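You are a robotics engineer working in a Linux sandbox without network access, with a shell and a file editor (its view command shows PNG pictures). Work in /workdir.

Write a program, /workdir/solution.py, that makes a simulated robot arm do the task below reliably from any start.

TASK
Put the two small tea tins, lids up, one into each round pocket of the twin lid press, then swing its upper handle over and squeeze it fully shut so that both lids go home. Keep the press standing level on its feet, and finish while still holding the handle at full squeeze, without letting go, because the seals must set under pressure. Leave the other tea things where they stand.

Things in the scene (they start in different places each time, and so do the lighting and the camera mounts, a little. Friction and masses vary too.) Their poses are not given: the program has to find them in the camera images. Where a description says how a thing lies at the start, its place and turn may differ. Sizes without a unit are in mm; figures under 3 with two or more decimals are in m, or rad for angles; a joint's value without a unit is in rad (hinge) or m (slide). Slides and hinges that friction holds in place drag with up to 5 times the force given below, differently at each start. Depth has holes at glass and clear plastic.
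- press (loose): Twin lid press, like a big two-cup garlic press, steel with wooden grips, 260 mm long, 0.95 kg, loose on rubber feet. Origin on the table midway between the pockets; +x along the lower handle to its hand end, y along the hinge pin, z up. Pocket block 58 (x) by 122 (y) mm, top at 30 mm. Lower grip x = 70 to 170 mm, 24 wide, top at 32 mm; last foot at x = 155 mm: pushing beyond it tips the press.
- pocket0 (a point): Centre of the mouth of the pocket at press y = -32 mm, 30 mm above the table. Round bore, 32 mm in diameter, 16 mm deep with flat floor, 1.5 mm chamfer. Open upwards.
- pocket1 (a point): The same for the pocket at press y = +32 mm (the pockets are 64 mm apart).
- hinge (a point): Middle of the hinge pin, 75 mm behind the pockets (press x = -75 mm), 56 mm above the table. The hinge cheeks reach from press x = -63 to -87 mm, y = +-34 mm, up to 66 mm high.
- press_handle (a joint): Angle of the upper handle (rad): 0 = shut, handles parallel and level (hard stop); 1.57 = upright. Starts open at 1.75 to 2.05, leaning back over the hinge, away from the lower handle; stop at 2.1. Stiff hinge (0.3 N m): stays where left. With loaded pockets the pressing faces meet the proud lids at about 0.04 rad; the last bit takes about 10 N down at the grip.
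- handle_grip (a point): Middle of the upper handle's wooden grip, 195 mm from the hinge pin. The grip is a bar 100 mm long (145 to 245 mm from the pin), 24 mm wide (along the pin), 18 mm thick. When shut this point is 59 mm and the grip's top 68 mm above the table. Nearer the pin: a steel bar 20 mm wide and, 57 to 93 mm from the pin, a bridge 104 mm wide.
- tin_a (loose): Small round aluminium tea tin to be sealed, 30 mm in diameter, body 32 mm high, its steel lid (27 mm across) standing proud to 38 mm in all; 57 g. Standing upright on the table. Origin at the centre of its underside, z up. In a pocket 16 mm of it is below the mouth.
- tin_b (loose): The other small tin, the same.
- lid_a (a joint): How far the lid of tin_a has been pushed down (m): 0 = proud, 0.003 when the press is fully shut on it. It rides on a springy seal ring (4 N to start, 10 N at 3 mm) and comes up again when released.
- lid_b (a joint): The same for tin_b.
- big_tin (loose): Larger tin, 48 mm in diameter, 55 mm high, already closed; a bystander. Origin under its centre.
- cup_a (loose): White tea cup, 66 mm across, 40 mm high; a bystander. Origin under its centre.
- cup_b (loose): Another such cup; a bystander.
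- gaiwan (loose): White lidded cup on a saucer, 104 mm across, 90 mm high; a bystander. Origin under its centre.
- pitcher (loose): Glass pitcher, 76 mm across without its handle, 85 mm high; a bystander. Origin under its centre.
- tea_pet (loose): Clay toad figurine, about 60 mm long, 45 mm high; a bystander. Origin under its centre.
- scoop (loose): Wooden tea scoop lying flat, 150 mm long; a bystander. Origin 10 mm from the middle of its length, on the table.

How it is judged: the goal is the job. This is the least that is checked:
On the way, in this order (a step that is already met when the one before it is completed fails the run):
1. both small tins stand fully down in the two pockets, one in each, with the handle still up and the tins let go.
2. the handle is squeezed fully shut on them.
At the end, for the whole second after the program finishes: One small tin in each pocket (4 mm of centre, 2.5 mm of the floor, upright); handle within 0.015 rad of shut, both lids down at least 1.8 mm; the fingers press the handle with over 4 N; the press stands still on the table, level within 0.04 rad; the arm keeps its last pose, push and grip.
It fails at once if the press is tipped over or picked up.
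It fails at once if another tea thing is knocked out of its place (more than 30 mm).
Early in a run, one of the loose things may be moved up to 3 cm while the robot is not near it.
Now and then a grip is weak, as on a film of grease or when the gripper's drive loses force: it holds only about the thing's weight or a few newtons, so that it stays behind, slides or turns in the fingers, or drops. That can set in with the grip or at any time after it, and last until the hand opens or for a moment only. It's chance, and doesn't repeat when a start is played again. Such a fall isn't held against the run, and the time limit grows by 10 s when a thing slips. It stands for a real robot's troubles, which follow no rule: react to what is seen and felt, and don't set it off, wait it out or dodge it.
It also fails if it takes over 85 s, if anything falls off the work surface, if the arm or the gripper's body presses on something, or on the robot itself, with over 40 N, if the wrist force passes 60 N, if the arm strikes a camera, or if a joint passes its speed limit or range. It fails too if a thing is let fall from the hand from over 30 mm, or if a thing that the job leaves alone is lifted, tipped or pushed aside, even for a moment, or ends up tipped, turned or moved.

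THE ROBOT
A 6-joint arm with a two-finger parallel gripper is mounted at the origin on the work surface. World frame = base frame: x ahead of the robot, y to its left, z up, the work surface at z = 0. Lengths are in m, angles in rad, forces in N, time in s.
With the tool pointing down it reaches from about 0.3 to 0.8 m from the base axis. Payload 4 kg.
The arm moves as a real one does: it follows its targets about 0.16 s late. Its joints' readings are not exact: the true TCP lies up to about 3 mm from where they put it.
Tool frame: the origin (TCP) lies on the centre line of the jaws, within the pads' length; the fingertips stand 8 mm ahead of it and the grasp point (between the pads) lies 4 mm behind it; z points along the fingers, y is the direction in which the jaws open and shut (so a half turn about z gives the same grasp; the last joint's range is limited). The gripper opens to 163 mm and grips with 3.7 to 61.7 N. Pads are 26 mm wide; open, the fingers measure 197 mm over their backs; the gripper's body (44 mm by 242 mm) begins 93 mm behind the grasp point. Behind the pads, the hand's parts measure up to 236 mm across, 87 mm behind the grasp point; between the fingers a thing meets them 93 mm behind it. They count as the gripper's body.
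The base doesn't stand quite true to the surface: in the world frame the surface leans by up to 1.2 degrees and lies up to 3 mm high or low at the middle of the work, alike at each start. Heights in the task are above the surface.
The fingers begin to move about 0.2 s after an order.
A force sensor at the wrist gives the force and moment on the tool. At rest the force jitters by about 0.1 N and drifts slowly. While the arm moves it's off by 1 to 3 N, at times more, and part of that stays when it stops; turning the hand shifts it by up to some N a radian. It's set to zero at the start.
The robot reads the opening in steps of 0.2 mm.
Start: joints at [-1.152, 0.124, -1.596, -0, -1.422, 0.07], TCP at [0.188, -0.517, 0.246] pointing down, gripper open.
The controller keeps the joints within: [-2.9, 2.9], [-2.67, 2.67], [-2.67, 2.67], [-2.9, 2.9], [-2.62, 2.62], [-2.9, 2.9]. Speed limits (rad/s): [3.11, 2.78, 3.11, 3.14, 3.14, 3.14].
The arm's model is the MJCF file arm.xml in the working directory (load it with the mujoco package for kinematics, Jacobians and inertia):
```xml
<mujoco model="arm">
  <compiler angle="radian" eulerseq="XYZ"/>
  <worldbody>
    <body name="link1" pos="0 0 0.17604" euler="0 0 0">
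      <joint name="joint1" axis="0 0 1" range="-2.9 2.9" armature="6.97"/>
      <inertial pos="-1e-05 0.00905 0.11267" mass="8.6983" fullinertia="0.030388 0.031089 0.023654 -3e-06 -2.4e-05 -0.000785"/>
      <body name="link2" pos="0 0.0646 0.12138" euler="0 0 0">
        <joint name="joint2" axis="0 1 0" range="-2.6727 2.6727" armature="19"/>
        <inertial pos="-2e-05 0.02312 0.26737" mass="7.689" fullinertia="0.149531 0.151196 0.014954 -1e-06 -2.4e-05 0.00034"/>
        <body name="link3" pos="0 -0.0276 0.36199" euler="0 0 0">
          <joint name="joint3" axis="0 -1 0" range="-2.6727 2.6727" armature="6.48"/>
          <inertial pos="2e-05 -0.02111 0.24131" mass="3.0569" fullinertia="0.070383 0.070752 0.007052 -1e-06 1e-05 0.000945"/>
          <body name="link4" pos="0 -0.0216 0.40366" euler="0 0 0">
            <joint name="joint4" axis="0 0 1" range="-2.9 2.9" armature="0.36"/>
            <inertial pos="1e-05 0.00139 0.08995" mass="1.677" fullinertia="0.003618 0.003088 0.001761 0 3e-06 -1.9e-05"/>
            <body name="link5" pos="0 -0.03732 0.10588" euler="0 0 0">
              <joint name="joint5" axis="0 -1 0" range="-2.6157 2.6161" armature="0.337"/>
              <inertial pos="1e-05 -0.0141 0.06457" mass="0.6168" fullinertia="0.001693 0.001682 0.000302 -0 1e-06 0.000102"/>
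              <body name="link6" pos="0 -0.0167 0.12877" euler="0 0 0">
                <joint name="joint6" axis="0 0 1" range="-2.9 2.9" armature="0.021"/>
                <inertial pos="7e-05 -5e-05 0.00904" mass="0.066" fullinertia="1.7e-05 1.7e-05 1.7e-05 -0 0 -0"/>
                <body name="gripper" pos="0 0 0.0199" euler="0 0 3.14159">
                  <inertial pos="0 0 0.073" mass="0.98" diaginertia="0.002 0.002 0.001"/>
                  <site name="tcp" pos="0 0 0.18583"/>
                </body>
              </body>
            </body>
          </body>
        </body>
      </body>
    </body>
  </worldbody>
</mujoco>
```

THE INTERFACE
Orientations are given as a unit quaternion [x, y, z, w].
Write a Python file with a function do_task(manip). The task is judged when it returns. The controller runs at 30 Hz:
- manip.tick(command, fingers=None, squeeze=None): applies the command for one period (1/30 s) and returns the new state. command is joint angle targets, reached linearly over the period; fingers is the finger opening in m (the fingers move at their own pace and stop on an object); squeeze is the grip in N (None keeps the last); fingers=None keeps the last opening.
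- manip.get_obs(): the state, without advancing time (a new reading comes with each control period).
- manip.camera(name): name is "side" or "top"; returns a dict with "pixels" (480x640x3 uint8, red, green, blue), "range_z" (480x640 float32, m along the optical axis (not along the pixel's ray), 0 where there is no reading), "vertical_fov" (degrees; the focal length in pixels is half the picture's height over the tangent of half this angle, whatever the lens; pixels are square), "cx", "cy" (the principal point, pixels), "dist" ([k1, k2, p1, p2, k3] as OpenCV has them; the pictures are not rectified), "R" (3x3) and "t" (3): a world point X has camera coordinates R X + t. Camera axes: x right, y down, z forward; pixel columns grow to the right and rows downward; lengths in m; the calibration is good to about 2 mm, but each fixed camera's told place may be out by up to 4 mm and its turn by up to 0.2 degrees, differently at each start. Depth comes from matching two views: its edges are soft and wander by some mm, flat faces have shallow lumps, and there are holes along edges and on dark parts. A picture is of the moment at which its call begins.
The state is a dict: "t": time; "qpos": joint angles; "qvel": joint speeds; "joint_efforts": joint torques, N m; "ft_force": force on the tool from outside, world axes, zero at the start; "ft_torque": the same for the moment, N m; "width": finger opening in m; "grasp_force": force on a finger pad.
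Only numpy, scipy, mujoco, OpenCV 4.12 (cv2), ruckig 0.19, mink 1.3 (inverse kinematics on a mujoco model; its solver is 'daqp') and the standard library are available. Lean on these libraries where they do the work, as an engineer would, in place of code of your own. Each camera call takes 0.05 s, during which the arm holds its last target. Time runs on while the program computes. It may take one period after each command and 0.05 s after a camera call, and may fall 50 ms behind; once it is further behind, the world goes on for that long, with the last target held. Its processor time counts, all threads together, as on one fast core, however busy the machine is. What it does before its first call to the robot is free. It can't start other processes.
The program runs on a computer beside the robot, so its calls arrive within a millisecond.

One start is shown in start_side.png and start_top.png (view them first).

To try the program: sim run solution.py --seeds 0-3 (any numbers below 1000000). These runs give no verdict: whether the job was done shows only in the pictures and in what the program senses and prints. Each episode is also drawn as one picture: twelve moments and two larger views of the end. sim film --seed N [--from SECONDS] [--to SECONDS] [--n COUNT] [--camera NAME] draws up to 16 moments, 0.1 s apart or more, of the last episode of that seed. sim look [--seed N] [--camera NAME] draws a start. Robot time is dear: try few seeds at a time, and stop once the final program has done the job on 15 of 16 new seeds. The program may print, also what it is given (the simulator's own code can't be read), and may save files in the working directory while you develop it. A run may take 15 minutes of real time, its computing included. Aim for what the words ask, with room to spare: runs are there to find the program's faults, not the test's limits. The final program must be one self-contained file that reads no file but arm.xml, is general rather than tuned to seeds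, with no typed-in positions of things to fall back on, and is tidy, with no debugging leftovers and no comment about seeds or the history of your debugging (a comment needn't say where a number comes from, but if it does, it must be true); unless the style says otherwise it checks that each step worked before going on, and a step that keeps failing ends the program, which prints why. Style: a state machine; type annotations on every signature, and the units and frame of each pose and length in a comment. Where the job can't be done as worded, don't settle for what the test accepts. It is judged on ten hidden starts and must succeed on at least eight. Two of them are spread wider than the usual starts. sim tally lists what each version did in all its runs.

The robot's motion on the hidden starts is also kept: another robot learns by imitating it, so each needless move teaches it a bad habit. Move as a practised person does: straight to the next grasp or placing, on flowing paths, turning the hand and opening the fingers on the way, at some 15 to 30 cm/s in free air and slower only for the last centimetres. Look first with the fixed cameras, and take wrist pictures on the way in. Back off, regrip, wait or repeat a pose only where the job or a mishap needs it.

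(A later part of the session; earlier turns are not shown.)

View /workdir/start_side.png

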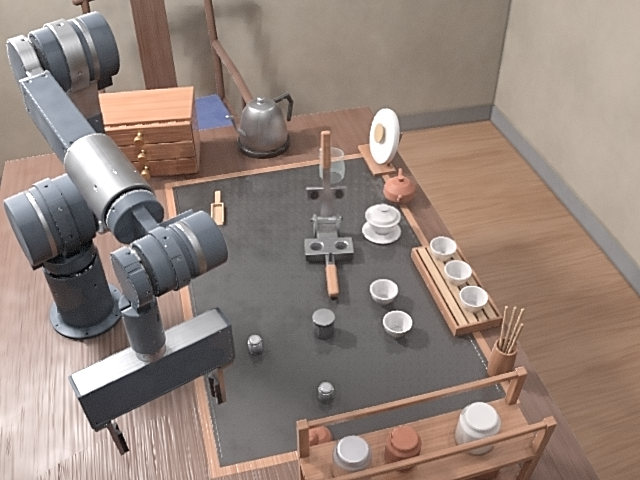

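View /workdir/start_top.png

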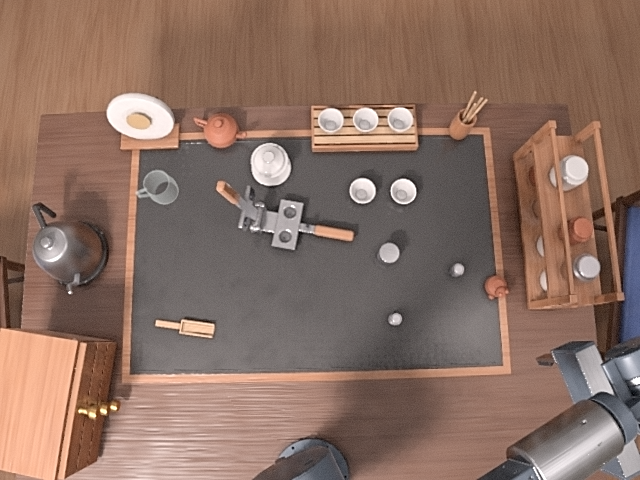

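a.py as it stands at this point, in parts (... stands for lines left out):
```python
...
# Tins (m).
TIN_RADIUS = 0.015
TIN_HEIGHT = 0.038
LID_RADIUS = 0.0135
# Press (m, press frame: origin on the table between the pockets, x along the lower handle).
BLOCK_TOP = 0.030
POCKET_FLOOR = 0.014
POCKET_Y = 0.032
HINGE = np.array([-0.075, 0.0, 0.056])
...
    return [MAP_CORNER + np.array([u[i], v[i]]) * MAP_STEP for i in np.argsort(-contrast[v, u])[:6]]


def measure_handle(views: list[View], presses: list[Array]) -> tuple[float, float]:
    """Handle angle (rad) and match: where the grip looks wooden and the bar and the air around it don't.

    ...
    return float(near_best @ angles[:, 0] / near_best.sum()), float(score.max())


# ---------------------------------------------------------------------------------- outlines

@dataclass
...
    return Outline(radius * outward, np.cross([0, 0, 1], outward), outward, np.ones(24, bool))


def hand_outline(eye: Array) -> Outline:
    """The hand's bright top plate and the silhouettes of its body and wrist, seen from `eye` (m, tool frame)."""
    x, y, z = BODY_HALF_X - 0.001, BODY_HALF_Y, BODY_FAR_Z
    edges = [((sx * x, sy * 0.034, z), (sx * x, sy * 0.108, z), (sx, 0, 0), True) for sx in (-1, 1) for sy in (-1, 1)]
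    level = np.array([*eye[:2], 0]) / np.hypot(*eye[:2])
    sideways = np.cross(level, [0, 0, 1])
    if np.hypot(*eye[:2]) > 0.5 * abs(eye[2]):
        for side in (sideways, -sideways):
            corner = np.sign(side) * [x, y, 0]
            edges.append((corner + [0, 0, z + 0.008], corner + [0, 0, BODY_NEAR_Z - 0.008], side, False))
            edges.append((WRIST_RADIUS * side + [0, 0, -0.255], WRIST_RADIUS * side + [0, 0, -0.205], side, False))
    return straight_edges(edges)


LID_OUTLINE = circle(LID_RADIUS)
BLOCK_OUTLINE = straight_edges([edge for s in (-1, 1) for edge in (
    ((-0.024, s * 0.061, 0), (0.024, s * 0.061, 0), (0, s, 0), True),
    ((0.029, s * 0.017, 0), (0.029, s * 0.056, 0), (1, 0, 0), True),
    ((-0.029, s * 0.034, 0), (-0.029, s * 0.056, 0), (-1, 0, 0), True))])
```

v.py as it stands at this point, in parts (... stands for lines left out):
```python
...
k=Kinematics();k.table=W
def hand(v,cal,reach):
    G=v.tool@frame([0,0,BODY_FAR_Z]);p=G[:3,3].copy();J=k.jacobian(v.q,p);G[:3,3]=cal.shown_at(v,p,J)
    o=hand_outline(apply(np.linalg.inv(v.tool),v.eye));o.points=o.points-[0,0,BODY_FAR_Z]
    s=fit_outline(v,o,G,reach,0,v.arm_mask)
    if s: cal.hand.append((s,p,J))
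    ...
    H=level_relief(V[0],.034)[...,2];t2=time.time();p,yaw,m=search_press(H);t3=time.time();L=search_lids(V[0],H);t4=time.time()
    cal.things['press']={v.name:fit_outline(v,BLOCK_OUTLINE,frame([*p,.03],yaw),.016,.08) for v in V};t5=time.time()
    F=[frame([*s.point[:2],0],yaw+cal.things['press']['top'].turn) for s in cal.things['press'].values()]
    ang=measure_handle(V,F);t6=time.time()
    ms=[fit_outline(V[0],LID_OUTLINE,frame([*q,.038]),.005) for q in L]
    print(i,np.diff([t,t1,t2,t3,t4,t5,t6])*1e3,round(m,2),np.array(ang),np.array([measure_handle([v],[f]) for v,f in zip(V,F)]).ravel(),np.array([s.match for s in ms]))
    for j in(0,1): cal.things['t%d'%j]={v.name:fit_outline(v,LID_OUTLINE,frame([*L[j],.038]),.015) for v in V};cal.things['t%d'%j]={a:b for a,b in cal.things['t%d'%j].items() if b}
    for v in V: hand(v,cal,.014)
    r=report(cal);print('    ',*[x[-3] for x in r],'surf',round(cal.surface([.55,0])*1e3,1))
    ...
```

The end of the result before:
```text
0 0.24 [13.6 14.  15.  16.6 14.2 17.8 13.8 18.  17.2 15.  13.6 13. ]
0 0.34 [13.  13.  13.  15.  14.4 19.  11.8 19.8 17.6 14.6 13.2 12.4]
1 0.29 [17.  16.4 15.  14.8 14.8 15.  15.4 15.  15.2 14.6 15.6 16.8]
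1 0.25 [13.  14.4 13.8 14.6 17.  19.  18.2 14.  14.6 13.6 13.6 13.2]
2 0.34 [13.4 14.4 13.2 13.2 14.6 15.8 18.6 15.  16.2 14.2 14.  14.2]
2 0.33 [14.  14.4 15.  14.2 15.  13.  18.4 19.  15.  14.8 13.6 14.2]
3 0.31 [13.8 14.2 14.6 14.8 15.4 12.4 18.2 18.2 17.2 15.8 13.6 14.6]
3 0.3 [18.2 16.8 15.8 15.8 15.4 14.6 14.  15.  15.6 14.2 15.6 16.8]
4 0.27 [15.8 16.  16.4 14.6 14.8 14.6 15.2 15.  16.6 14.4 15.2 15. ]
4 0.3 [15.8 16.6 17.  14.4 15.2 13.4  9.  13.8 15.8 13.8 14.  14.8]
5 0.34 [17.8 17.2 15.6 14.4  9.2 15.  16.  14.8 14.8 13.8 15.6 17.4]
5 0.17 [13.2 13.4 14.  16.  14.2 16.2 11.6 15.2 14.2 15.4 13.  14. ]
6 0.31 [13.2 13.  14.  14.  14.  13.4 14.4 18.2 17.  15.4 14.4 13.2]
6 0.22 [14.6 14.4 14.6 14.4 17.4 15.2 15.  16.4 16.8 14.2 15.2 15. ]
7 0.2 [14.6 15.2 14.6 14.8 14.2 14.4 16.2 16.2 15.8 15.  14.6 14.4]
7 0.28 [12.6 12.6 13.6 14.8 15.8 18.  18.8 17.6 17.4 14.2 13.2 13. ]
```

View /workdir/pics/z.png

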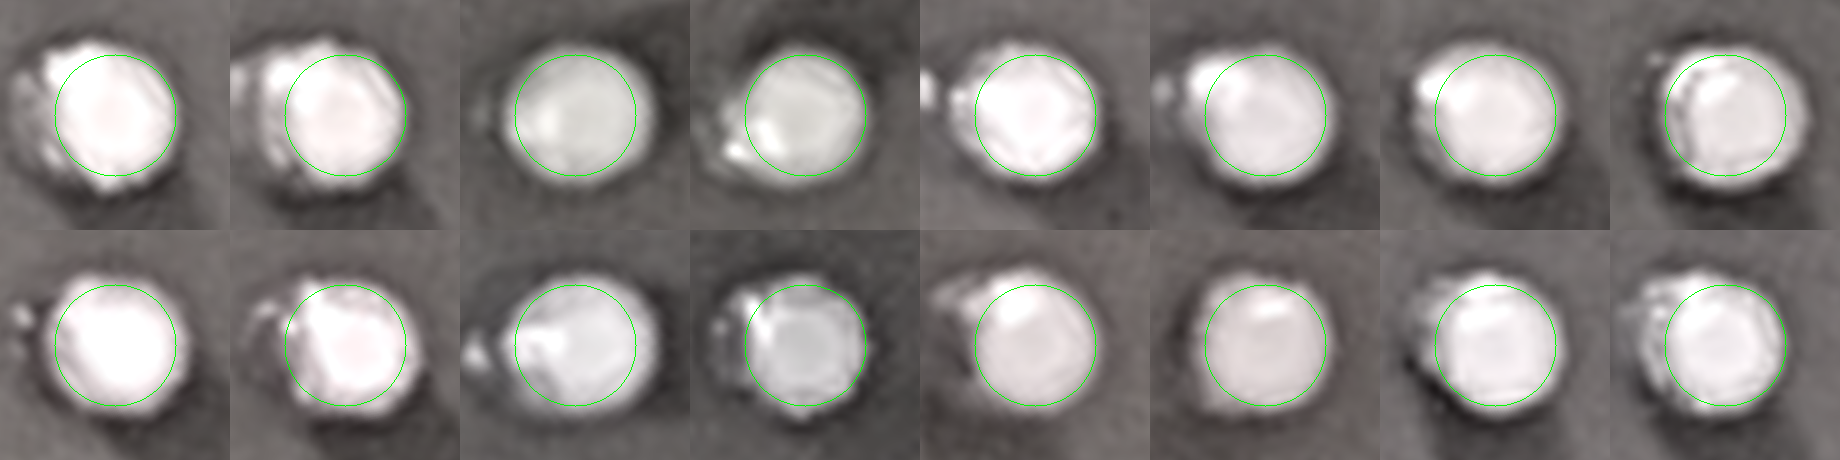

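```bash
cd /workdir; python - <<'E'
s=open('a.py').read()
s=s.replace('''def hand_outline(''','''def tin_outline(eye: Array) -> Outline:
    """The far rim of lid and shoulder, seen from `eye` (m, from the lid's centre). Highlights blur the near rim."""
    angles = np.linspace(-1.85, 1.85, 21)
    bearing = angles + np.arctan2(-eye[1], -eye[0])
    outward = np.c_[np.cos(bearing), np.sin(bearing), np.zeros(len(angles))]
    shoulder = SHOULDER_RADIUS - LID_PROUD * np.hypot(*eye[:2]) / eye[2] * np.cos(angles) > LID_RADIUS
    points = np.where(shoulder[:, None], SHOULDER_RADIUS * outward - [0, 0, LID_PROUD], LID_RADIUS * outward)
    return Outline(points, np.cross([0, 0, 1], outward), outward, np.ones(len(angles), bool))


def hand_outline(''')
s=s.replace('''LID_RADIUS = 0.0135
''','''LID_RADIUS = 0.0135
LID_PROUD = 0.006
SHOULDER_RADIUS = 0.0145  # the bright top of the body, inside its rounded edge
''')
a=s.index('def hand_outline');b=s.index('LID_OUTLINE =')
s=s[:a]+'''def hand_outline(eye: Array) -> Outline:
    """The hand's bright top plate and the silhouettes of its body and wrist, as seen from `eye`.

    Outline and eye (m) are in the tool frame, moved to the middle of the plate.
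    """
    x, y = BODY_HALF_X - 0.001, BODY_HALF_Y
    edges = [((sx * x, sy * 0.034, 0), (sx * x, sy * 0.108, 0), (sx, 0, 0), True) for sx in (-1, 1) for sy in (-1, 1)]
    if np.hypot(*eye[:2]) > 0.5 * abs(eye[2]):
        sideways = np.array([eye[1], -eye[0], 0]) / np.hypot(*eye[:2])
        for side in (sideways, -sideways):
            corner, wrist = np.sign(side) * [x, y, 0], WRIST_RADIUS * side
            edges.append((corner + [0, 0, 0.008], corner + [0, 0, BODY_NEAR_Z - BODY_FAR_Z - 0.008], side, False))
            edges.append((wrist - [0, 0, 0.077], wrist - [0, 0, 0.027], side, False))
    return straight_edges(edges)


'''+s[b:]
a=s.index('def measure_handle');b=s.index('# ---------------------------------------------------------------------------------- outlines')
s=s[:a]+'''def measure_handle(views: list[View], presses: list[Array], low: float, high: float) -> tuple[float, float]:
    """Handle angle (rad, `low` to `high`) at which the grip looks wooden and its surroundings don't, and the match.

    `presses` holds the press frame as each view shows it.
    """
    angles = np.arange(low, high, 0.01)[:, None]
    # Samples (m): along the handle, towards the camera, across the handle.
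    wood = [(r, 0.007, y) for r in (0.148, 0.153, 0.175, 0.215) for y in (-0.007, 0.007)]
    wood += [(0.242, up, y) for up in (-0.006, 0.0) for y in (-0.007, 0.007)]
    other = [(r, 0.009, y) for r in (0.128, 0.136, 0.141) for y in (-0.005, 0.005)]
    other += [(r, -0.011, y) for r in (0.249, 0.254) for y in (-0.005, 0.005)]
    other += [(0.195, 0.0, y) for y in (-0.024, 0.024)]
    along, towards, across = np.array(wood + other).T
    weights = np.r_[np.full(len(wood), 1 / len(wood)), np.full(len(other), -1 / len(other))]
    score = np.zeros(len(angles))
    for view, press in zip(views, presses):
        eye = apply(np.linalg.inv(press), view.eye) - HINGE
        facing = np.sign(eye[2] * np.cos(angles) - eye[0] * np.sin(angles))
        pixels = view.project(apply(press, grip_point(angles, along, GRIP_RISE + towards * facing, across)))
        colour = cv2.remap(view.rgb, np.float32(pixels), None, cv2.INTER_LINEAR).astype(float)
        wooden = np.clip((colour[..., 0] - colour[..., 2]) / (colour[..., 0] + colour[..., 2] + 20) / 0.25, 0, 1)
        score += np.where(view.covered(pixels, view.robot_mask), 0.0, wooden - 0.3) @ weights
    near_best = np.clip(score - score.max() + 0.1, 0, None) * (np.abs(angles[:, 0] - angles[score.argmax()]) < 0.1)
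    return float(near_best @ angles[:, 0] / near_best.sum()), float(score.max())


'''+s[b:]
open('a.py','w').write(s)
s=open('v.py').read()
s=s.replace("measure_handle(V,F)","measure_handle(V,F,0,2.15)").replace("measure_handle([v],[f])","measure_handle([v],[f],1.6,2.15)")
s=s.replace("o=hand_outline(apply(np.linalg.inv(v.tool),v.eye));o.points=o.points-[0,0,BODY_FAR_Z]","o=hand_outline(apply(np.linalg.inv(G),v.eye))")
s=s.replace("v.name:fit_outline(v,LID_OUTLINE,frame([*L[j],.038]),.015)","v.name:fit_outline(v,tin_outline(v.eye-[*L[j],.038]),frame(fit_outline(v,LID_OUTLINE,frame([*L[j],.038]),.015).point),.004)")
s=s[:s.index('cal=keep')]+"cv2.imwrite('pics/z.png',np.hstack(ims))"
open('v3.py','w').write(s)
E
python v3.py
cat > b.py <<'E'

# ---------------------------------------------------------------------------------- motion

PERIOD = 1 / 30
CAMERA_TIME = 0.05
TRAVEL_SPEED = 0.30  # m/s
TURN_ARM = 0.2  # m; an angle counts as the arc on this radius


class Mishap(Exception):
    """A step went wrong in a way that may be put right."""


class Slipped(Mishap):
    """The held thing has moved in the fingers or left them."""


class Bumped(Mishap):
    """The hand has met something on its way."""


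class Hopeless(Exception):
    """The job can't go on."""


def speed_profile(length: float, speed: float, end_speed: float = 0.0) -> ruckig.Trajectory:
    """Jerk-limited run over `length` (m) from rest, at up to `speed` (m/s)."""
    wish = ruckig.InputParameter(1)
    wish.target_position, wish.target_velocity = [length], [end_speed]
    wish.max_velocity, wish.max_acceleration, wish.max_jerk = [speed], [0.9], [5.0]
    profile = ruckig.Trajectory(1)
    ruckig.Ruckig(1).calculate(wish, profile)
    return profile


class Stroke:
    """A smooth change of pose, bowed sideways by `bow` (m) at its middle. Strokes that overlap in time add up."""

    def __init__(self, change: Array, speed: float, bow: Array) -> None:
        self.change, self.bow, self.time = change, bow, 0.0
        self.length = max(np.linalg.norm(change[:3]) + np.linalg.norm(bow),
                          TURN_ARM * np.linalg.norm(change[3:]), 1e-6)
        self.profile = speed_profile(self.length, speed)

    def remainder(self) -> Array:
        """The part of the change that is still to come."""
        done = self.profile.at_time(min(self.time, self.profile.duration))[0][0] / self.length
        return (1 - done) * (self.change - 4 * done * np.r_[self.bow, 0, 0])


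class Robot:
    """Runs strokes and watches grip and wrist force. Its poses are as the joint readings put them."""

    def __init__(self, manip: Any, kin: Kinematics) -> None:
        self.manip, self.kin = manip, kin
        self.state = manip.get_obs()
        self.q = np.array(self.state["qpos"])
        self.goal = self.measured_pose()  # where the strokes end
        self.strokes: list[Stroke] = []
        self.fingers, self.squeeze = float(self.state["width"]), 15.0  # m, N
        self.held_width: float | None = None  # m; watched while set
        self.force_limit = np.inf  # N
        self.owed = 0.0  # s that the strokes have to make up after a picture

    def measured_pose(self) -> Array:
        """The pose that the joint readings give, with yaw between -pi and pi."""
        tool = self.kin.tool(self.state["qpos"])
        yaw, pitch, _ = Rotation.from_matrix(tool[:3, :3] * [1, -1, -1]).as_euler("ZYX")
        return np.r_[tool[:3, 3], yaw, pitch]

    @property
    def pose(self) -> Array:
        """The pose being ordered now."""
        return self.goal - sum(stroke.remainder() for stroke in self.strokes)

    @property
    def time_left(self) -> float:
        """Time (s) until all strokes have ended."""
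        return max((s.profile.duration - s.time for s in self.strokes), default=0.0)

    @property
    def force(self) -> Array:
        """Force on the tool (N)."""
        return self.kin.table[:3, :3].T @ self.state["ft_force"]

    @property
    def wrench(self) -> Array:
        """Force (N) and moment about the flange (N m) on the tool."""
        return np.r_[self.force, self.kin.table[:3, :3].T @ self.state["ft_torque"]]

    def glide(self, goal: Array, speed: float = TRAVEL_SPEED, bow: Array | None = None) -> None:
        """Start a stroke to `goal`; it blends with those under way."""
        self.strokes.append(Stroke(goal - self.goal, speed, np.zeros(3) if bow is None else bow))
        self.goal = goal.copy()

    def glide_to_height(self, z: float, speed: float = TRAVEL_SPEED) -> None:
        """Start an upright stroke to the height `z` (m)."""
        self.glide(np.r_[self.goal[:2], z, self.goal[3:]], speed)

    def tick(self, advance: float = PERIOD) -> None:
        """One control period, in which the strokes go on by `advance` (s)."""
        for stroke in self.strokes:
            stroke.time += advance + self.owed
        self.owed = 0.0
        self.strokes = [s for s in self.strokes if s.time < s.profile.duration]
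        self.q = self.kin.solve(self.pose, self.q)
        self.state = self.manip.tick(self.q, fingers=self.fingers, squeeze=self.squeeze)
        if self.held_width is not None and abs(self.state["width"] - self.held_width) > 0.002:
            self.held_width = None
            raise Slipped("the grip slipped")
        if np.linalg.norm(self.force) > self.force_limit:
            self.force_limit = np.inf
            raise Bumped("the hand met something")

    def run(self, until: Callable[[], bool], timeout: float = 6.0) -> bool:
        """Go on until a condition holds; False if it doesn't within `timeout` (s)."""
        for _ in range(round(timeout / PERIOD)):
            if until():
                return True
            self.tick()
        return until()

    def finish(self, lead: float = 0.0) -> None:
        """Go on until `lead` (s) before the strokes end."""
        self.run(lambda: self.time_left <= lead)

    def dwell(self, duration: float) -> Array:
        """Go on for `duration` (s); returns the mean wrench of its last tenth of a second."""
        wrenches = []
        for _ in range(round(duration / PERIOD)):
            self.tick()
            wrenches.append(self.wrench)
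        return np.mean(wrenches[-3:], axis=0)

    def brake(self) -> None:
        """Slow down along the path and drop the rest of it."""
        if self.strokes:
            for share in (0.8, 0.6, 0.4, 0.2):
                self.tick(share * PERIOD)
        self.goal, self.strokes = self.pose, []

    def stop_here(self) -> None:
        """Drop the strokes, and with them the way by which the arm lags its orders."""
        self.goal, self.strokes = np.r_[self.measured_pose()[:3], self.pose[3:]], []

    def look(self, camera: str) -> View:
        """Take a picture; the time that it takes is made up half before and half after it."""
        self.tick(PERIOD + CAMERA_TIME / 2)
        self.owed = CAMERA_TIME / 2
        return View(camera, self.manip.camera(camera), self.state["qpos"], self.state["width"], self.kin)

    def grasped(self, width: float) -> bool:
        """Wait for the closing fingers to stop; True if they hold something of about `width` (m)."""
        self.run(lambda: self.state["grasp_force"] > 0.8 * self.squeeze or self.state["width"] < width - 0.008, 1.0)
        self.tick()
        return abs(self.state["width"] - width) < 0.005

    def release(self, opening: float) -> None:
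        """Open the fingers to `opening` (m) and wait until they have left the thing."""
        self.held_width, self.fingers = None, opening
        free = min(self.state["width"] + 0.002, opening - 0.002)
        self.run(lambda: self.state["width"] > free, 1.0)


# ---------------------------------------------------------------------------------- scene

class Scene:
    """What the cameras have shown so far."""

    def __init__(self, kin: Kinematics) -> None:
        self.kin = kin
        self.cal = Calibration()
        self.press_yaw = 0.0  # rad
        self.handle_angle = 0.0  # rad
        self.ground = np.zeros((*MAP_SIZE[::-1], 3), np.float32)  # the highest point on each map ray, m
        self.tins: list[str] = []  # names of the tins that stand on the table
        self.tins_found = 0

    def place(self, name: str) -> Array:
        """Point (m) on the surface under a thing's origin."""
        place = self.cal.places[name]
        return np.r_[place, self.cal.surface(place)]

    @property
    def press(self) -> Array:
        """The press frame."""
        return frame(self.place("press"), self.press_yaw)

    def guess(self, view: View, name: str, height: float, yaw: float = 0.0) -> Array:
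        """Frame in which `view` should show a thing's point `height` (m) above the surface."""
        return frame(self.cal.shown_at(view, np.r_[self.cal.places[name], height]), yaw)

    def true_tool(self, q: Array) -> Array:
        """Tool frame at the joint readings `q`, with the joints' offsets put right."""
        return self.kin.tool(q + self.cal.joint_offsets)

    def order_for(self, pose: Array, q: Array) -> Array:
        """The pose to order so that the tool truly comes to `pose`; `q` is a start for the joint angles."""
        q = self.kin.solve(pose, q, 6)
        return pose - np.r_[self.kin.jacobian(q, pose[:3]) @ self.cal.joint_offsets, 0, 0]

    def _note(self, name: str, sighting: Sighting, expected: Array) -> bool:
        """Keep a sighting; if the thing has left `expected` (m), drop its older ones and return True."""
        moved = bool(np.linalg.norm(sighting.point - expected) > 0.004)
        if moved:
            self.cal.things[name].clear()
        if moved or sighting.visible > 0.85:
            self.cal.things[name][sighting.camera] = sighting
        self.cal.solve()
        return moved

    def sight_hand(self, view: View, reach: float = 0.005) -> None:
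        """Add a sighting of the hand within `reach` (m) of where it is expected."""
        plate = view.tool @ frame([0, 0, BODY_FAR_Z])
        point = plate[:3, 3].copy()
        jacobian = self.kin.jacobian(view.q, point)
        plate[:3, 3] = self.cal.shown_at(view, point, jacobian)
        outline = hand_outline(apply(np.linalg.inv(plate), view.eye))
        sighting = fit_outline(view, outline, plate, reach, mask=view.arm_mask)
        if sighting is not None and sighting.match > 0.5:
            self.cal.hand.append((sighting, point, jacobian))
            self.cal.solve()

    def _fit_block(self, view: View, guess: Array, reach: float, max_turn: float) -> Sighting | None:
        """The pocket block within `reach` (m) and `max_turn` (rad) of the frame `guess`."""
        rough = fit_outline(view, BLOCK_OUTLINE, guess, reach, max_turn)
        if rough is None:
            return None
        fine = fit_outline(view, BLOCK_OUTLINE, frame(rough.point) @ frame([0, 0, 0], rough.turn)
                           @ frame(-guess[:3, 3]) @ guess, 0.002, 0.02)
        if fine is None or fine.match < 0.6 or fine.visible < 0.4:
            return None
        fine.turn += rough.turn
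        return fine

    def _fit_tin(self, view: View, guess: Array, reach: float) -> Sighting | None:
        """A standing tin's lid within `reach` (m) of the frame `guess`."""
        rough = fit_outline(view, LID_OUTLINE, guess, reach)
        if rough is None or rough.match < 0.68 or rough.visible < 0.85:
            return None
        return fit_outline(view, tin_outline(view.eye - rough.point), frame(rough.point), 0.004)

    def find_press(self, top: View, side: View) -> None:
        """Search the whole map for the press."""
        place, yaw, match = search_press(level_relief(top, BLOCK_TOP)[..., 2])
        first = self._fit_block(top, frame([*place, BLOCK_TOP], yaw), 0.012, 0.08)
        if match < 1.0 or first is None:
            raise Mishap("the press is not to be seen")
        self.press_yaw = yaw + first.turn
        second = self._fit_block(side, frame(first.point, self.press_yaw), 0.017, 0.02)
        self.cal.things["press"] = {s.camera: s for s in (first, second) if s is not None}
        self.cal.solve()

    def track_press(self, view: View) -> None:
        """Look for the press where it was, and a little farther if it isn't there."""
        guess = self.guess(view, "press", BLOCK_TOP, self.press_yaw)
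        sighting = self._fit_block(view, guess, 0.003, 0.02)
        if view.name == "top" and (sighting is None or sighting.match < 0.8):
            wider = self._fit_block(view, guess, 0.034, 0.17)
            if wider is not None and (sighting is None or wider.match > sighting.match + 0.05):
                sighting = wider
        if sighting is not None:
            moved = self._note("press", sighting, guess[:3, 3])
            if view.name == "top" and (moved or sighting.visible > 0.85):
                self.press_yaw += sighting.turn

    def find_handle(self, views: list[View], low: float, high: float) -> bool:
        """Measure the handle's angle between `low` and `high` (rad); False if it doesn't show."""
        presses = [self.guess(view, "press", BLOCK_TOP, self.press_yaw) @ frame([0, 0, -BLOCK_TOP]) for view in views]
        angle, match = measure_handle(views, presses, low, high)
        if match > 0.45:
            self.handle_angle = angle
        return match > 0.45

    def find_tins(self, top: View, side: View) -> None:
        """Search the whole map for tins that stand on the table."""
        self.tins = []
        for place in search_lids(top, level_relief(top, TIN_HEIGHT)[..., 2]):
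            x, y, _ = apply(np.linalg.inv(self.press), [*place, 0])
            if -0.1 < x < 0.035 and abs(y) < 0.067:
                continue
            first = self._fit_tin(top, frame([*place, TIN_HEIGHT]), 0.005)
            if first is not None and first.match > 0.75:
                second = self._fit_tin(side, frame(first.point), 0.015)
                self.tins_found += 1
                self.tins.append(f"tin{self.tins_found}")
                self.cal.things[self.tins[-1]] = {s.camera: s for s in (first, second) if s is not None}
        self.cal.solve()

    def shows(self, view: View, name: str) -> bool:
        """Whether the robot leaves a tin's lid in plain sight."""
        rim = apply(self.guess(view, name, TIN_HEIGHT), 1.3 * LID_OUTLINE.points)
        return not view.covered(view.project(rim), view.robot_mask).any()

    def track_tin(self, view: View, name: str) -> bool:
        """Look for a tin where it was, and a little farther if it isn't there; False if it doesn't show."""
        guess = self.guess(view, name, TIN_HEIGHT)
        sighting = self._fit_tin(view, guess, 0.003) or self._fit_tin(view, guess, 0.034)
        if sighting is None or any(np.linalg.norm(sighting.point[:2] - self.cal.places[other]) < TIN_RADIUS
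                                   for other in self.tins if other != name):
            return False
        self._note(name, sighting, guess[:3, 3])
        return True

    def map_ground(self, top: View) -> None:
        """Renew the obstacle map wherever the robot doesn't hide it. Wide holes in the depth count as glass."""
        points = level_relief(top, BLOCK_TOP)
        holes = np.isnan(points[..., 2])
        glass = cv2.morphologyEx(np.uint8(holes), cv2.MORPH_OPEN, np.ones((9, 9))) > 0
        v, u = np.nonzero(glass)
        points[glass] = np.c_[MAP_CORNER + np.c_[u, v] * MAP_STEP, np.full(len(u), 0.075)]
        hidden = cv2.dilate(top.to_map(top.robot_mask, BLOCK_TOP), np.ones((15, 15))) > 0
        hidden |= top.to_map(np.ones_like(top.robot_mask), BLOCK_TOP) == 0
        np.copyto(self.ground, points, where=(~hidden & (glass | ~holes))[..., None])

    def obstacles(self, near: Array, radius: float) -> Array:
        """Points (m) that stand out of the surface within `radius` (m) of `near`, other than the press's handle."""
        points = self.ground[::2, ::2].reshape(-1, 3)
        points = points[points[:, 2] > 0.014]
        points = points[np.linalg.norm(points[:, :2] - near[:2], axis=1) < radius]
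        x, y, z = apply(np.linalg.inv(self.press), points).T
        return points[~((x < -0.035) & (x > -0.26) & (np.abs(y) < 0.075) & (z > 0.04))]

    def height_along(self, path: Array) -> float:
        """Height (m) of the tallest thing that the fingers pass over on a path (rows of x, y in m)."""
        points = self.obstacles(path.mean(0), np.linalg.norm(path[-1] - path[0]) / 2 + 0.15)
        beneath = np.linalg.norm(points[:, None, :2] - path, axis=2).min(1, initial=1.0) < 0.06
        return float(np.clip(points[beneath, 2].max(initial=0.0) + 0.008, 0.042, 0.16))


def clearance(points: Array, centre: Array, yaw: float, half_x: float, half_y: float) -> float:
    """Least level distance (m) from `points` to a rectangle about `centre`."""
    local = np.abs(apply(np.linalg.inv(frame(centre, yaw)), points)[:, :2])
    return float(np.linalg.norm(np.maximum(local - [half_x, half_y], 0), axis=1).min(initial=1.0))


# ---------------------------------------------------------------------------------- the job

TIN_GRIP_HEIGHT = 0.028  # m; the TCP above the held tin's underside, so that the fingertips clear the block
TIN_OPENING, POCKET_OPENING, HANDLE_OPENING = 0.054, 0.044, 0.070  # m
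TIN_SQUEEZE, HANDLE_SQUEEZE = 15.0, 50.0  # N
FLANGE_BEHIND = 0.186  # m from the TCP to where the wrist moment is measured
INSERT_SPEED = 0.022  # m/s
TOUCH_FORCE = 5.0  # N
SWING_SPEED = 0.17  # m/s at the grip
SQUEEZE_SPEED = 0.018  # m/s
HOLD_FORCE = 26.0  # N down at the grip: seals, the stiffest hinge and a margin
MAX_MISHAPS = 5  # in any one state


class State(Enum):
    SURVEY = auto()
    REACH_TIN = auto()
    GRIP_TIN = auto()
    CARRY_TIN = auto()
    SEAT_TIN = auto()
    FIND_TIN = auto()
    REACH_HANDLE = auto()
    SWING_HANDLE = auto()
    SQUEEZE = auto()
    FIND_HANDLE = auto()
    DONE = auto()


class Job:
    """The state machine: each state's method does its step, checks it and returns the next state."""

    def __init__(self, manip: Any) -> None:
        self.kin = Kinematics()
        state = manip.get_obs()
        shots = {name: manip.camera(name) for name in CAMERAS}
        views = [View(name, shot, state["qpos"], state["width"], self.kin) for name, shot in shots.items()]
        a, b, _ = np.mean([fit_surface(view.relief(0.0)) for view in views], axis=0)
        self.kin.table = frame([0, 0, -a * Calibration.MID_REACH])
        self.kin.table[:3, :3] = Rotation.from_rotvec([b, -a, 0]).as_matrix()
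        self.first_views = [View(name, shot, state["qpos"], state["width"], self.kin) for name, shot in shots.items()]
        self.robot, self.scene = Robot(manip, self.kin), Scene(self.kin)
        self.empty = [-POCKET_Y, POCKET_Y]  # the empty pockets' y (m, press frame), the next one first
        self.tin = ""  # the tin being fetched
        self.grasp_q = self.robot.q  # joint readings when it was gripped
        self.half_turns = 0  # of the hand's yaw from the press's
        self.max_pitch = 0.0  # rad by which the hand leans with the handle
        self.arc = np.zeros(3)  # the ordered handle angle (rad) and the grasp's give along and across it (m)

    def run(self) -> None:
        """Step through the states; after a mishap go to the state that puts it right."""
        steps = {State.SURVEY: (self.survey, State.SURVEY),
                 State.REACH_TIN: (self.reach_tin, State.FIND_TIN),
                 State.GRIP_TIN: (self.grip_tin, State.FIND_TIN),
                 State.CARRY_TIN: (self.carry_tin, State.FIND_TIN),
                 State.SEAT_TIN: (self.seat_tin, State.FIND_TIN),
                 State.FIND_TIN: (self.find_tin, State.FIND_TIN),
                 State.REACH_HANDLE: (self.reach_handle, State.FIND_HANDLE),
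                 State.SWING_HANDLE: (self.swing_handle, State.FIND_HANDLE),
                 State.SQUEEZE: (self.squeeze, State.FIND_HANDLE),
                 State.FIND_HANDLE: (self.find_handle, State.FIND_HANDLE)}
        state, mishaps = State.SURVEY, Counter()
        while state is not State.DONE:
            step, remedy = steps[state]
            try:
                state = step()
            except Mishap as mishap:
                print(f"{self.robot.state['t']:.1f} s, {state.name}: {mishap}")
                mishaps[state] += 1
                if mishaps[state] >= MAX_MISHAPS:
                    raise Hopeless(f"{state.name} keeps failing: {mishap}") from mishap
                if isinstance(mishap, Bumped):
                    self.robot.stop_here()
                state = remedy

    # Poses.

    @property
    def press_hand_yaw(self) -> float:
        """The hand's yaw (rad) at the press: jaws along the hinge pin."""
        return self.scene.press_yaw + np.pi * self.half_turns

    def order(self, point: Array, yaw: float) -> Array:
        """The pose to order for the upright tool's TCP to come to `point` (m)."""
        return self.scene.order_for(np.r_[point, yaw, 0], self.robot.q)

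    def pocket_pose(self, height: float) -> Array:
        """The pose to order for the held tin's underside to be `height` (m) above the table, over the next pocket."""
        in_hand = apply(np.linalg.inv(self.scene.true_tool(self.grasp_q)), self.scene.place(self.tin)) * [1, 0, 1]
        to_tin = tool_frame(np.r_[0, 0, 0, self.press_hand_yaw, 0])[:3, :3] @ in_hand
        return self.order(apply(self.scene.press, [0, self.empty[0], height]) - to_tin, self.press_hand_yaw)

    def handle_pose(self, angle: float, along: float = 0.0, across: float = 0.0) -> Array:
        """True pose that holds the grip at `angle` (rad), `along` and `across` it (m) from its middle.

        The hand starts upright and turns with the handle as far as it can, which spares the press's feet.
        After that the grip pivots between the pads.
        """
        swung = max(self.scene.handle_angle - angle, 0.0)
        pitch = self.max_pitch * np.sin(min(swung / max(self.max_pitch, 1e-3), np.pi / 2))
        pose = np.r_[0, 0, 0, self.press_hand_yaw, pitch * (-1) ** self.half_turns]
        pose[:3] = (apply(self.scene.press, grip_point(angle, GRIP_RADIUS + along, GRIP_RISE, across))
                    + PAD_BEHIND * tool_frame(pose)[:3, 2])
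        return pose

    def can_swing(self) -> bool:
        """Whether the whole swing lies well within the joints' ranges and short of a stretched elbow."""
        q = self.robot.q
        for angle in np.linspace(self.scene.handle_angle, 0, 5):
            pose = self.handle_pose(angle)
            q = self.kin.solve(pose, q, 10)
            if (np.abs(self.kin.tool(q) - tool_frame(pose)).max() > 1e-3 or abs(q[2]) < 0.45
                    or np.any(np.abs(q) > self.kin.model.jnt_range[:, 1] - 0.12)):
                return False
        return True

    def plan_swing(self, half_turns: list[int]) -> None:
        """Choose the first of `half_turns` that allows the swing, with as much lean as there is room for."""
        for self.max_pitch in (0.5, 0.35, 0.2, 0.0):
            for self.half_turns in half_turns:
                if self.can_swing():
                    return
        raise Hopeless("the handle's swing is out of reach")

    def grasp_yaw(self) -> float:
        """Yaw (rad) for gripping the tin: clear of its neighbours and, as far as may be, that needed at the press."""
        tin, here = self.scene.place(self.tin), self.robot.goal
        near = self.scene.obstacles(tin, 0.09)
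        near = near[np.linalg.norm(near[:, :2] - tin[:2], axis=1) > TIN_RADIUS + 0.011]
        tall = self.scene.obstacles(tin, 0.2)
        tall = tall[tall[:, 2] > TIN_GRIP_HEIGHT - BODY_NEAR_Z - 0.025]
        bearing = np.arctan2(tin[1], tin[0])

        def cost(yaw: float) -> float:
            fingers = clearance(near, tin, yaw, PAD_HALF_WIDTH, TIN_OPENING / 2 + FINGER_THICKNESS)
            body = clearance(tall, tin, yaw, BODY_HALF_X, BODY_HALF_Y)
            return (abs(yaw - self.press_hand_yaw) + 0.5 * abs(yaw - here[3]) + 100 * (abs(bearing - yaw) > 2.7)
                    + 300 * max(0.02 - fingers, 0) + 200 * max(0.035 - body, 0))

        return min(self.press_hand_yaw + np.linspace(-2.0, 2.0, 33), key=cost)

    # Moves.

    def set_off(self, goal: Array, hang: float) -> None:
        """Rise and head for the air above `goal`, with `hang` (m) of fingers or tin below the TCP."""
        robot, scene = self.robot, self.scene
        start = robot.goal.copy()
        ends = apply(np.linalg.inv(scene.press), [start[:3], goal[:3]])
        by_press = np.linalg.norm(ends[:, :2], axis=1) < 0.08
        bow = np.zeros(3)
        if by_press.sum() == 1:  # keep in front of the raised handle
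            far = ends[~by_press][0]
            bow = scene.press[:3, 0] * np.clip(0.25 * abs(far[1]) - 0.5 * far[0], 0, 0.15)
        share = np.linspace(0, 1, 14)[:, None]
        path = start[:2] + share * (goal - start)[:2] + 4 * share * (1 - share) * bow[:2]
        cruise = max(scene.height_along(path), POCKET_FLOOR + TIN_HEIGHT) + 0.018 + hang
        if start[2] < cruise:
            clear = max(scene.height_along(path[:1]), (POCKET_FLOOR + TIN_HEIGHT) * by_press[0]) + hang
            robot.glide_to_height(cruise)
            robot.run(lambda: robot.pose[2] > clear - 0.018)
        robot.glide(np.r_[goal[:2], cruise, goal[3:]], bow=bow)

    def steer(self, goal: Array) -> None:
        """Bend the way so that it ends above `goal`."""
        self.robot.glide(np.r_[goal[:2], self.robot.goal[2], goal[3:]])

    def touch_down(self, lowest: float) -> bool:
        """Lower the held tin, yielding sideways, until it bears on something; False if the TCP gets to `lowest` (m)."""
        robot = self.robot
        bias = robot.force
        while robot.goal[2] > lowest:
            force = robot.force - bias
            if force[2] > TOUCH_FORCE:
                robot.stop_here()
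                return True
            sideways = np.linalg.norm(force[:2])
            give = 0.0012 * force[:2] * max(1 - 1.2 / max(sideways, 1e-6), 0)  # m/s
            robot.goal[:3] += PERIOD * np.r_[np.clip(give, -0.008, 0.008), -INSERT_SPEED]
            robot.tick()
        return False

    def follow_arc(self) -> Array:
        """Order the pose of `self.arc` for one period; returns the force (N) along, across and against the swing."""
        robot = self.robot
        robot.goal = self.scene.order_for(self.handle_pose(*self.arc), robot.q)
        robot.tick()
        press = self.scene.press
        x, _, z = apply(np.linalg.inv(press), robot.measured_pose()[:3]) - HINGE
        fx, fy, fz = press[:3, :3].T @ robot.force
        return np.array([fx * x + fz * z, fy * np.hypot(x, z), fz * x - fx * z]) / np.hypot(x, z)

    # States.

    def survey(self) -> State:
        """Find press, handle, tins and obstacles before anything moves."""
        scene = self.scene
        top, side = self.first_views or [self.robot.look(name) for name in CAMERAS]
        self.first_views = []
        scene.find_press(top, side)
        for view in (side, top):
            scene.sight_hand(view, 0.014)
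        if not scene.find_handle([top, side], 1.65, 2.15):
            raise Mishap("the handle is not to be seen")
        scene.find_tins(top, side)
        if len(scene.tins) < 2:
            raise Mishap(f"{len(scene.tins)} of the 2 tins found")
        del scene.tins[2:]
        scene.map_ground(top)
        turns = (self.robot.goal[3] - scene.press_yaw) / np.pi
        self.plan_swing(sorted({int(np.floor(turns)), int(np.ceil(turns))}, key=lambda n: abs(n - turns)))
        tins_y = np.mean([apply(np.linalg.inv(scene.press), scene.place(name))[1] for name in scene.tins])
        self.empty.sort(key=lambda y: y * tins_y)
        return State.REACH_TIN

    def reach_tin(self) -> State:
        """Bring the open fingers around the nearest tin, looking again on the way in case things were moved."""
        robot, scene = self.robot, self.scene
        self.tin = min(scene.tins, key=lambda name: np.linalg.norm(scene.place(name)[:2] - robot.goal[:2]))
        yaw = self.grasp_yaw()

        def grasp() -> Array:
            return self.order(scene.place(self.tin) + [0, 0, TIN_GRIP_HEIGHT], yaw)

        robot.force_limit = 12.0
        self.set_off(grasp(), TIP_AHEAD)
        robot.fingers = TIN_OPENING
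        robot.finish(1.0)
        top = robot.look("top")
        scene.map_ground(top)
        if scene.shows(top, self.tin):
            scene.track_tin(top, self.tin)
        robot.tick()
        yaw = self.grasp_yaw()
        self.steer(grasp())
        robot.finish(0.4)
        side = robot.look("side")
        scene.sight_hand(side)
        if scene.shows(side, self.tin):
            scene.track_tin(side, self.tin)
        self.steer(grasp())
        robot.finish(0.25)
        robot.glide(grasp(), 0.13)
        robot.finish()
        return State.GRIP_TIN

    def grip_tin(self) -> State:
        """Close on the tin; while the fingers move, sight the hand and look at the press."""
        robot, scene = self.robot, self.scene
        robot.fingers, robot.squeeze = 0.0, TIN_SQUEEZE
        robot.dwell(0.1)
        views = []
        for name in CAMERAS:
            views.append(robot.look(name))
            scene.sight_hand(views[-1])
            scene.track_press(views[-1])
        scene.find_handle(views, 1.65, 2.15)
        scene.map_ground(views[0])
        if not robot.grasped(2 * TIN_RADIUS):
            raise Mishap("no tin between the fingers")
        self.grasp_q, robot.held_width = robot.state["qpos"], robot.state["width"]
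        return State.CARRY_TIN

    def carry_tin(self) -> State:
        """Carry the tin to just above its pocket, sighting hand and press once more on arrival."""
        robot, scene = self.robot, self.scene
        self.set_off(self.pocket_pose(BLOCK_TOP), TIN_GRIP_HEIGHT)
        robot.finish(0.2)
        robot.glide(self.pocket_pose(BLOCK_TOP + 0.007), 0.10)
        robot.finish(0.4)
        for name in CAMERAS:
            view = robot.look(name)
            scene.sight_hand(view)
            if name == "top":
                scene.track_press(view)
        self.steer(self.pocket_pose(BLOCK_TOP))
        robot.finish(0.1)
        return State.SEAT_TIN

    def seat_tin(self) -> State:
        """Lower the tin to the pocket's floor and let go. If it catches on the rim, feel where and step away."""
        robot = self.robot
        robot.force_limit = np.inf
        mouth = self.pocket_pose(BLOCK_TOP)[2]
        for _ in range(8):
            if not self.touch_down(mouth - 0.026):
                raise Slipped("the tin slid in the fingers")
            if robot.goal[2] < mouth - 0.009:
                break
            pressed = robot.dwell(0.2)
            robot.glide_to_height(robot.goal[2] + 0.002)
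            (fx, fy, fz, mx, my, _) = pressed - robot.dwell(0.5)
            lever = FLANGE_BEHIND + TIN_GRIP_HEIGHT
            away = np.array([my + lever * fx, lever * fy - mx]) + 0.005 * np.array([fx, fy])
            robot.glide(robot.goal + np.r_[0.002 * away / np.linalg.norm(away), 0, 0, 0])
            robot.finish()
        else:
            raise Hopeless("the tin won't go into its pocket")
        robot.release(POCKET_OPENING)
        self.scene.tins.remove(self.tin)
        self.empty.pop(0)
        if self.empty:
            top = robot.look("top")
            self.scene.track_tin(top, self.scene.tins[0])
            self.scene.map_ground(top)
        return State.REACH_TIN if self.empty else State.REACH_HANDLE

    def find_tin(self) -> State:
        raise Hopeless("lost")

    def reach_handle(self) -> State:
        """Rise from the pocket, slide the open fingers over the grip and close them."""
        robot, scene = self.robot, self.scene
        self.plan_swing([self.half_turns])
        grasp = scene.order_for(self.handle_pose(scene.handle_angle), robot.q)
        robot.force_limit = 12.0
        if robot.goal[2] < grasp[2]:
            robot.glide_to_height(grasp[2])
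            robot.run(lambda: robot.pose[2] > min(0.075, grasp[2] - 0.001))
            robot.fingers = HANDLE_OPENING
            robot.run(lambda: robot.pose[2] > grasp[2] - 0.14)
        robot.glide(grasp, 0.2)
        robot.finish(0.05)
        robot.force_limit = np.inf
        robot.fingers, robot.squeeze = 0.0, HANDLE_SQUEEZE
        for name in CAMERAS:
            robot.look(name)
        if not robot.grasped(GRIP_WIDTH):
            raise Mishap("no handle between the fingers")
        robot.held_width = robot.state["width"]
        self.arc = np.array([scene.handle_angle, 0.0, 0.0])
        return State.SWING_HANDLE

    def swing_handle(self) -> State:
        """Swing the handle until just before it meets the lids, leaning on the hinge so that the press stays put."""
        start = self.arc[0]
        self.robot.force_limit = 45.0
        if start > 0.08:
            profile = speed_profile((start - 0.06) * GRIP_RADIUS, SWING_SPEED, SQUEEZE_SPEED)
            drag = 0.0  # N, smoothed
            for time in np.arange(PERIOD, profile.duration, PERIOD):
                self.arc[0] = start - profile.at_time(time)[0][0] / GRIP_RADIUS
                along, across, against = self.follow_arc()
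                drag += 0.2 * (against - drag)
                lean = np.clip(drag + 2, 4, 12) * np.clip((self.arc[0] - 0.5) / 0.6, 0, 1)  # N
                self.arc[1:] += PERIOD * 0.0004 * np.array([along - lean, across])
        return State.SQUEEZE

    def squeeze(self) -> State:
        """Press the handle onto its stop, and check that it is down and that the push holds."""
        robot = self.robot
        pushes: list[float] = []
        for _ in range(round(5 / PERIOD)):
            along, across, against = self.follow_arc()
            pushes.append(against)
            speed = np.clip(0.0008 * (HOLD_FORCE - against), -0.004, SQUEEZE_SPEED)
            if against > 0.75 * HOLD_FORCE:
                speed *= 0.4
            self.arc += PERIOD * np.array([-speed / GRIP_RADIUS, 0.0002 * along, 0.0002 * across])
            if self.arc[0] < -0.05:
                raise Slipped("the fingers slid down the grip")
            if len(pushes) > 12 and min(pushes[-12:]) > HOLD_FORCE - 3:
                break
        else:
            raise Mishap("the push doesn't build up")
        if self.arc[0] > 0.03:
            raise Hopeless("the handle stops short of shut")
        return State.DONE

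    def find_handle(self) -> State:
        raise Hopeless("lost handle")


def do_task(manip: Any) -> None:
    """Do the job, or print why it can't be done."""
    try:
        Job(manip).run()
    except Hopeless as reason:
        print(f"Stopped: {reason}")
E
cat > dbg.py <<'E'

import pickle as _pk, time as _tm
_do=do_task
class _Spy:
    def __init__(s,m): s.m=m;s.log=[];s.shots=[];s.job=None;s.tag='';s.ev=[]
    def get_obs(s): return s.m.get_obs()
    def tick(s,q,**k):
        o=s.m.tick(q,**k);j=s.job
        s.log.append((s.tag,q,o,j.robot.pose,j.arc.copy()));return o
    def camera(s,n):
        o=s.m.get_obs();c=s.m.camera(n);s.shots.append((s.tag,n,o,c));return c
def do_task(m):
    sp=_Spy(m);np.set_printoptions(precision=1,suppress=True,linewidth=200)
    job=sp.job=Job(sp);line=[]
    for n in [x.name.lower() for x in State if x is not State.DONE]:
        def wrap(f,n=n):
            def g():
                sp.tag=n;line.append('%s@%.1f'%(n,job.robot.state['t']));return f()
            return g
        setattr(job,n,wrap(getattr(job,n)))
    td=job.touch_down
    def touch(low):
        p0=job.robot.goal.copy();n=len(sp.log);r=td(low);F=np.array([l[2]['ft_force'] for l in sp.log[n:]] or [np.zeros(3)]);F=F-F[0]
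        if job.empty: print('  touch',r,'depth %.1f'%((job.pocket_pose(BLOCK_TOP)[2]-job.robot.goal[2])*1e3),'lat',(job.robot.goal-p0)[:2]*1e3,'Flat %.1f'%np.hypot(*F.T[:2]).max())
        return r
    job.touch_down=touch
    if 'HOOK' in globals(): HOOK(job,sp)
    try:
        job.run();print('DONE')
    except Hopeless as e: print('Stopped',e)
    finally:
        print(' '.join(line),'end %.1f'%job.robot.state['t'])
        sp.tag='after'
        sw=np.array([np.linalg.norm(l[2]['ft_force']) for l in sp.log if l[0]=='swing_handle'] or [0])
        print('  swing F max %.1f med %.1f'%(sw.max(),np.median(sw)),'arc',job.arc*1e3,'pitch',job.max_pitch,'th %.2f'%job.scene.handle_angle,'F',job.robot.force,'press',job.scene.press[:2,3]*1e3,'%.2f'%job.scene.press_yaw)
        for _ in range(30): o=sp.tick(job.robot.q)
        print('  1s later',o['ft_force'],o['width'],o['grasp_force'])
        for c in CAMERAS: sp.camera(c)
        cal=job.scene.cal
        name='data/r%d.pkl'%(int(sp.shots[0][3]['t'][0]*1e7)%100000);print(name)
        _pk.dump(dict(log=sp.log,shots=sp.shots,table=job.kin.table,press=job.scene.press,yaw=job.scene.press_yaw,errors=cal.errors,places=cal.places,hand=[(vars(s),p,J) for s,p,J in cal.hand],things={n:{c:vars(s) for c,s in d.items()} for n,d in cal.things.items()}),open(name,'wb'))
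E
cat > mk.sh <<'E'
cat a.py b.py > solution.py; cat solution.py dbg.py $1 > dev.py
E
sh mk.sh; sim run dev.py --seeds 5
```

View /workdir/pics/z.png

```text
0 [  4.53   9.03 103.84  15.75   9.7    2.55] 1.56 [2.   1.08] [2.   0.66 2.06 0.48] [0.87 0.83 0.68 0.41 0.38 0.65]
     [ 0.22 -0.26] [-0.16  0.13] [0.15 0.25] [-0.26 -0.4 ] [-0.38 -0.3 ] [0.46 0.71] [-0.45  0.12] [0.35 0.13] surf -3.2
1 [ 2.03  3.96 96.18 13.76  9.39  2.74] 1.49 [1.85 0.84] [1.85 0.43 1.85 0.41] [0.91 0.9  0.51 0.53 0.66 0.64]
     [-0.77 -0.68] [0.16 0.15] [-0.05 -0.01] [0.07 0.02] [0.23 0.12] [-0.25 -0.32] [0.18 0.09] [-0.25 -0.35] surf -4.5
2 [ 2.2   3.57 96.48 13.75  7.01  2.46] 1.44 [1.93 0.88] [1.93 0.66 2.07 0.25] [0.96 0.85 0.41 0.3  0.65 0.66]
     [ 0.06 -0.1 ] [0.08 0.13] [0.06 0.16] [-0.09 -0.25] [-0.06 -0.21] [0.15 0.39] [ 0.03 -0.14] [0.04 0.19] surf -1.0
3 [ 1.91  3.46 95.12 13.84  7.79  2.67] 1.52 [1.78 0.85] [1.79 0.54 1.72 0.39] [0.91 0.86 0.37 0.32 0.4  0.44]
     [ 0.1  -0.38] [-0.05  0.17] [0.06 0.24] [-0.02 -0.42] [-0.06 -0.03] [0.06 0.08] [-0.18 -0.32] [0.21 0.36] surf -3.4
4 [ 2.41  3.89 96.46 13.92 14.87  2.97] 1.45 [1.91 0.67] [1.91 0.53 2.09 0.28] [0.95 0.91 0.42 0.69 0.67 0.52]
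     [-0.09 -0.27] [0.03 0.1 ] [ 0.2  -0.04] [-0.2   0.01] [0.06 0.11] [-0.1  -0.22] [-0.55  0.36] [ 0.32 -0.1 ] surf -2.4
5 [ 2.02  3.67 98.04 14.53  9.24  2.54] 1.48 [1.78 0.9 ] [1.78 0.61 1.72 0.35] [0.86 0.95 0.35 0.41 0.57 0.28]
     [ 0.   -0.26] [-0.01  0.1 ] [ 0.19 -0.01] [-0.2  -0.02] [-0.62  0.46] [ 0.38 -0.13] [-0.  0.] surf -2.5
6 [ 2.14  3.56 95.14 13.93  7.06  2.47] 1.5 [2.07 0.88] [2.06 0.55 2.1  0.37] [0.9  0.9  0.63 0.66 0.61 0.39]
     [ 0.35 -0.29] [-0.31  0.15] [0.03 0.34] [-0.1  -0.58] [-0.36 -0.22] [0.44 0.51] [-0.4  -0.25] [0.5  0.55] surf -1.9
7 [ 1.93  3.47 94.29 13.66  7.07  2.68] 1.53 [1.85 0.78] [1.84 0.61 1.96 0.23] [0.94 0.86 0.35 0.41 0.65 0.64]
     [ 0.03 -0.31] [-0.05  0.13] [0.09 0.05] [-0.12 -0.1 ] [-0.33 -0.01] [0.32 0.15] [-0.    0.16] [-0.06 -0.26] surf -2.7
seed 5: ran (9.77 s, 0.15 s of it while the program computed)
  peaks (forces smoothed over 0.04 s; joint_speed as a share of its limit): {'wrist_N': 31.42, 'joint_speed': 0.32}
  printed:
      touch True depth 15.4 lat [0.1 0. ] Flat 4.8
    7.4 s, REACH_TIN: the hand met something
    Stopped lost
    survey@0.1 reach_tin@0.1 grip_tin@2.5 carry_tin@2.9 seat_tin@5.8 reach_tin@7.3 find_tin@7.4 end 7.4
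      swing F max 0.0 med 0.0 arc [0. 0. 0.] pitch 0.5 th 1.79 F [14.  -2.3 14.6] press [621.8 157.5] -1.72
      1s later [14.6 -2.1 14.4] 0.04389 7.388341144396691
    data/r53837.pkl
seed 5 drawn, picture: /workdir/pics/film_11_5.png
1 run
```

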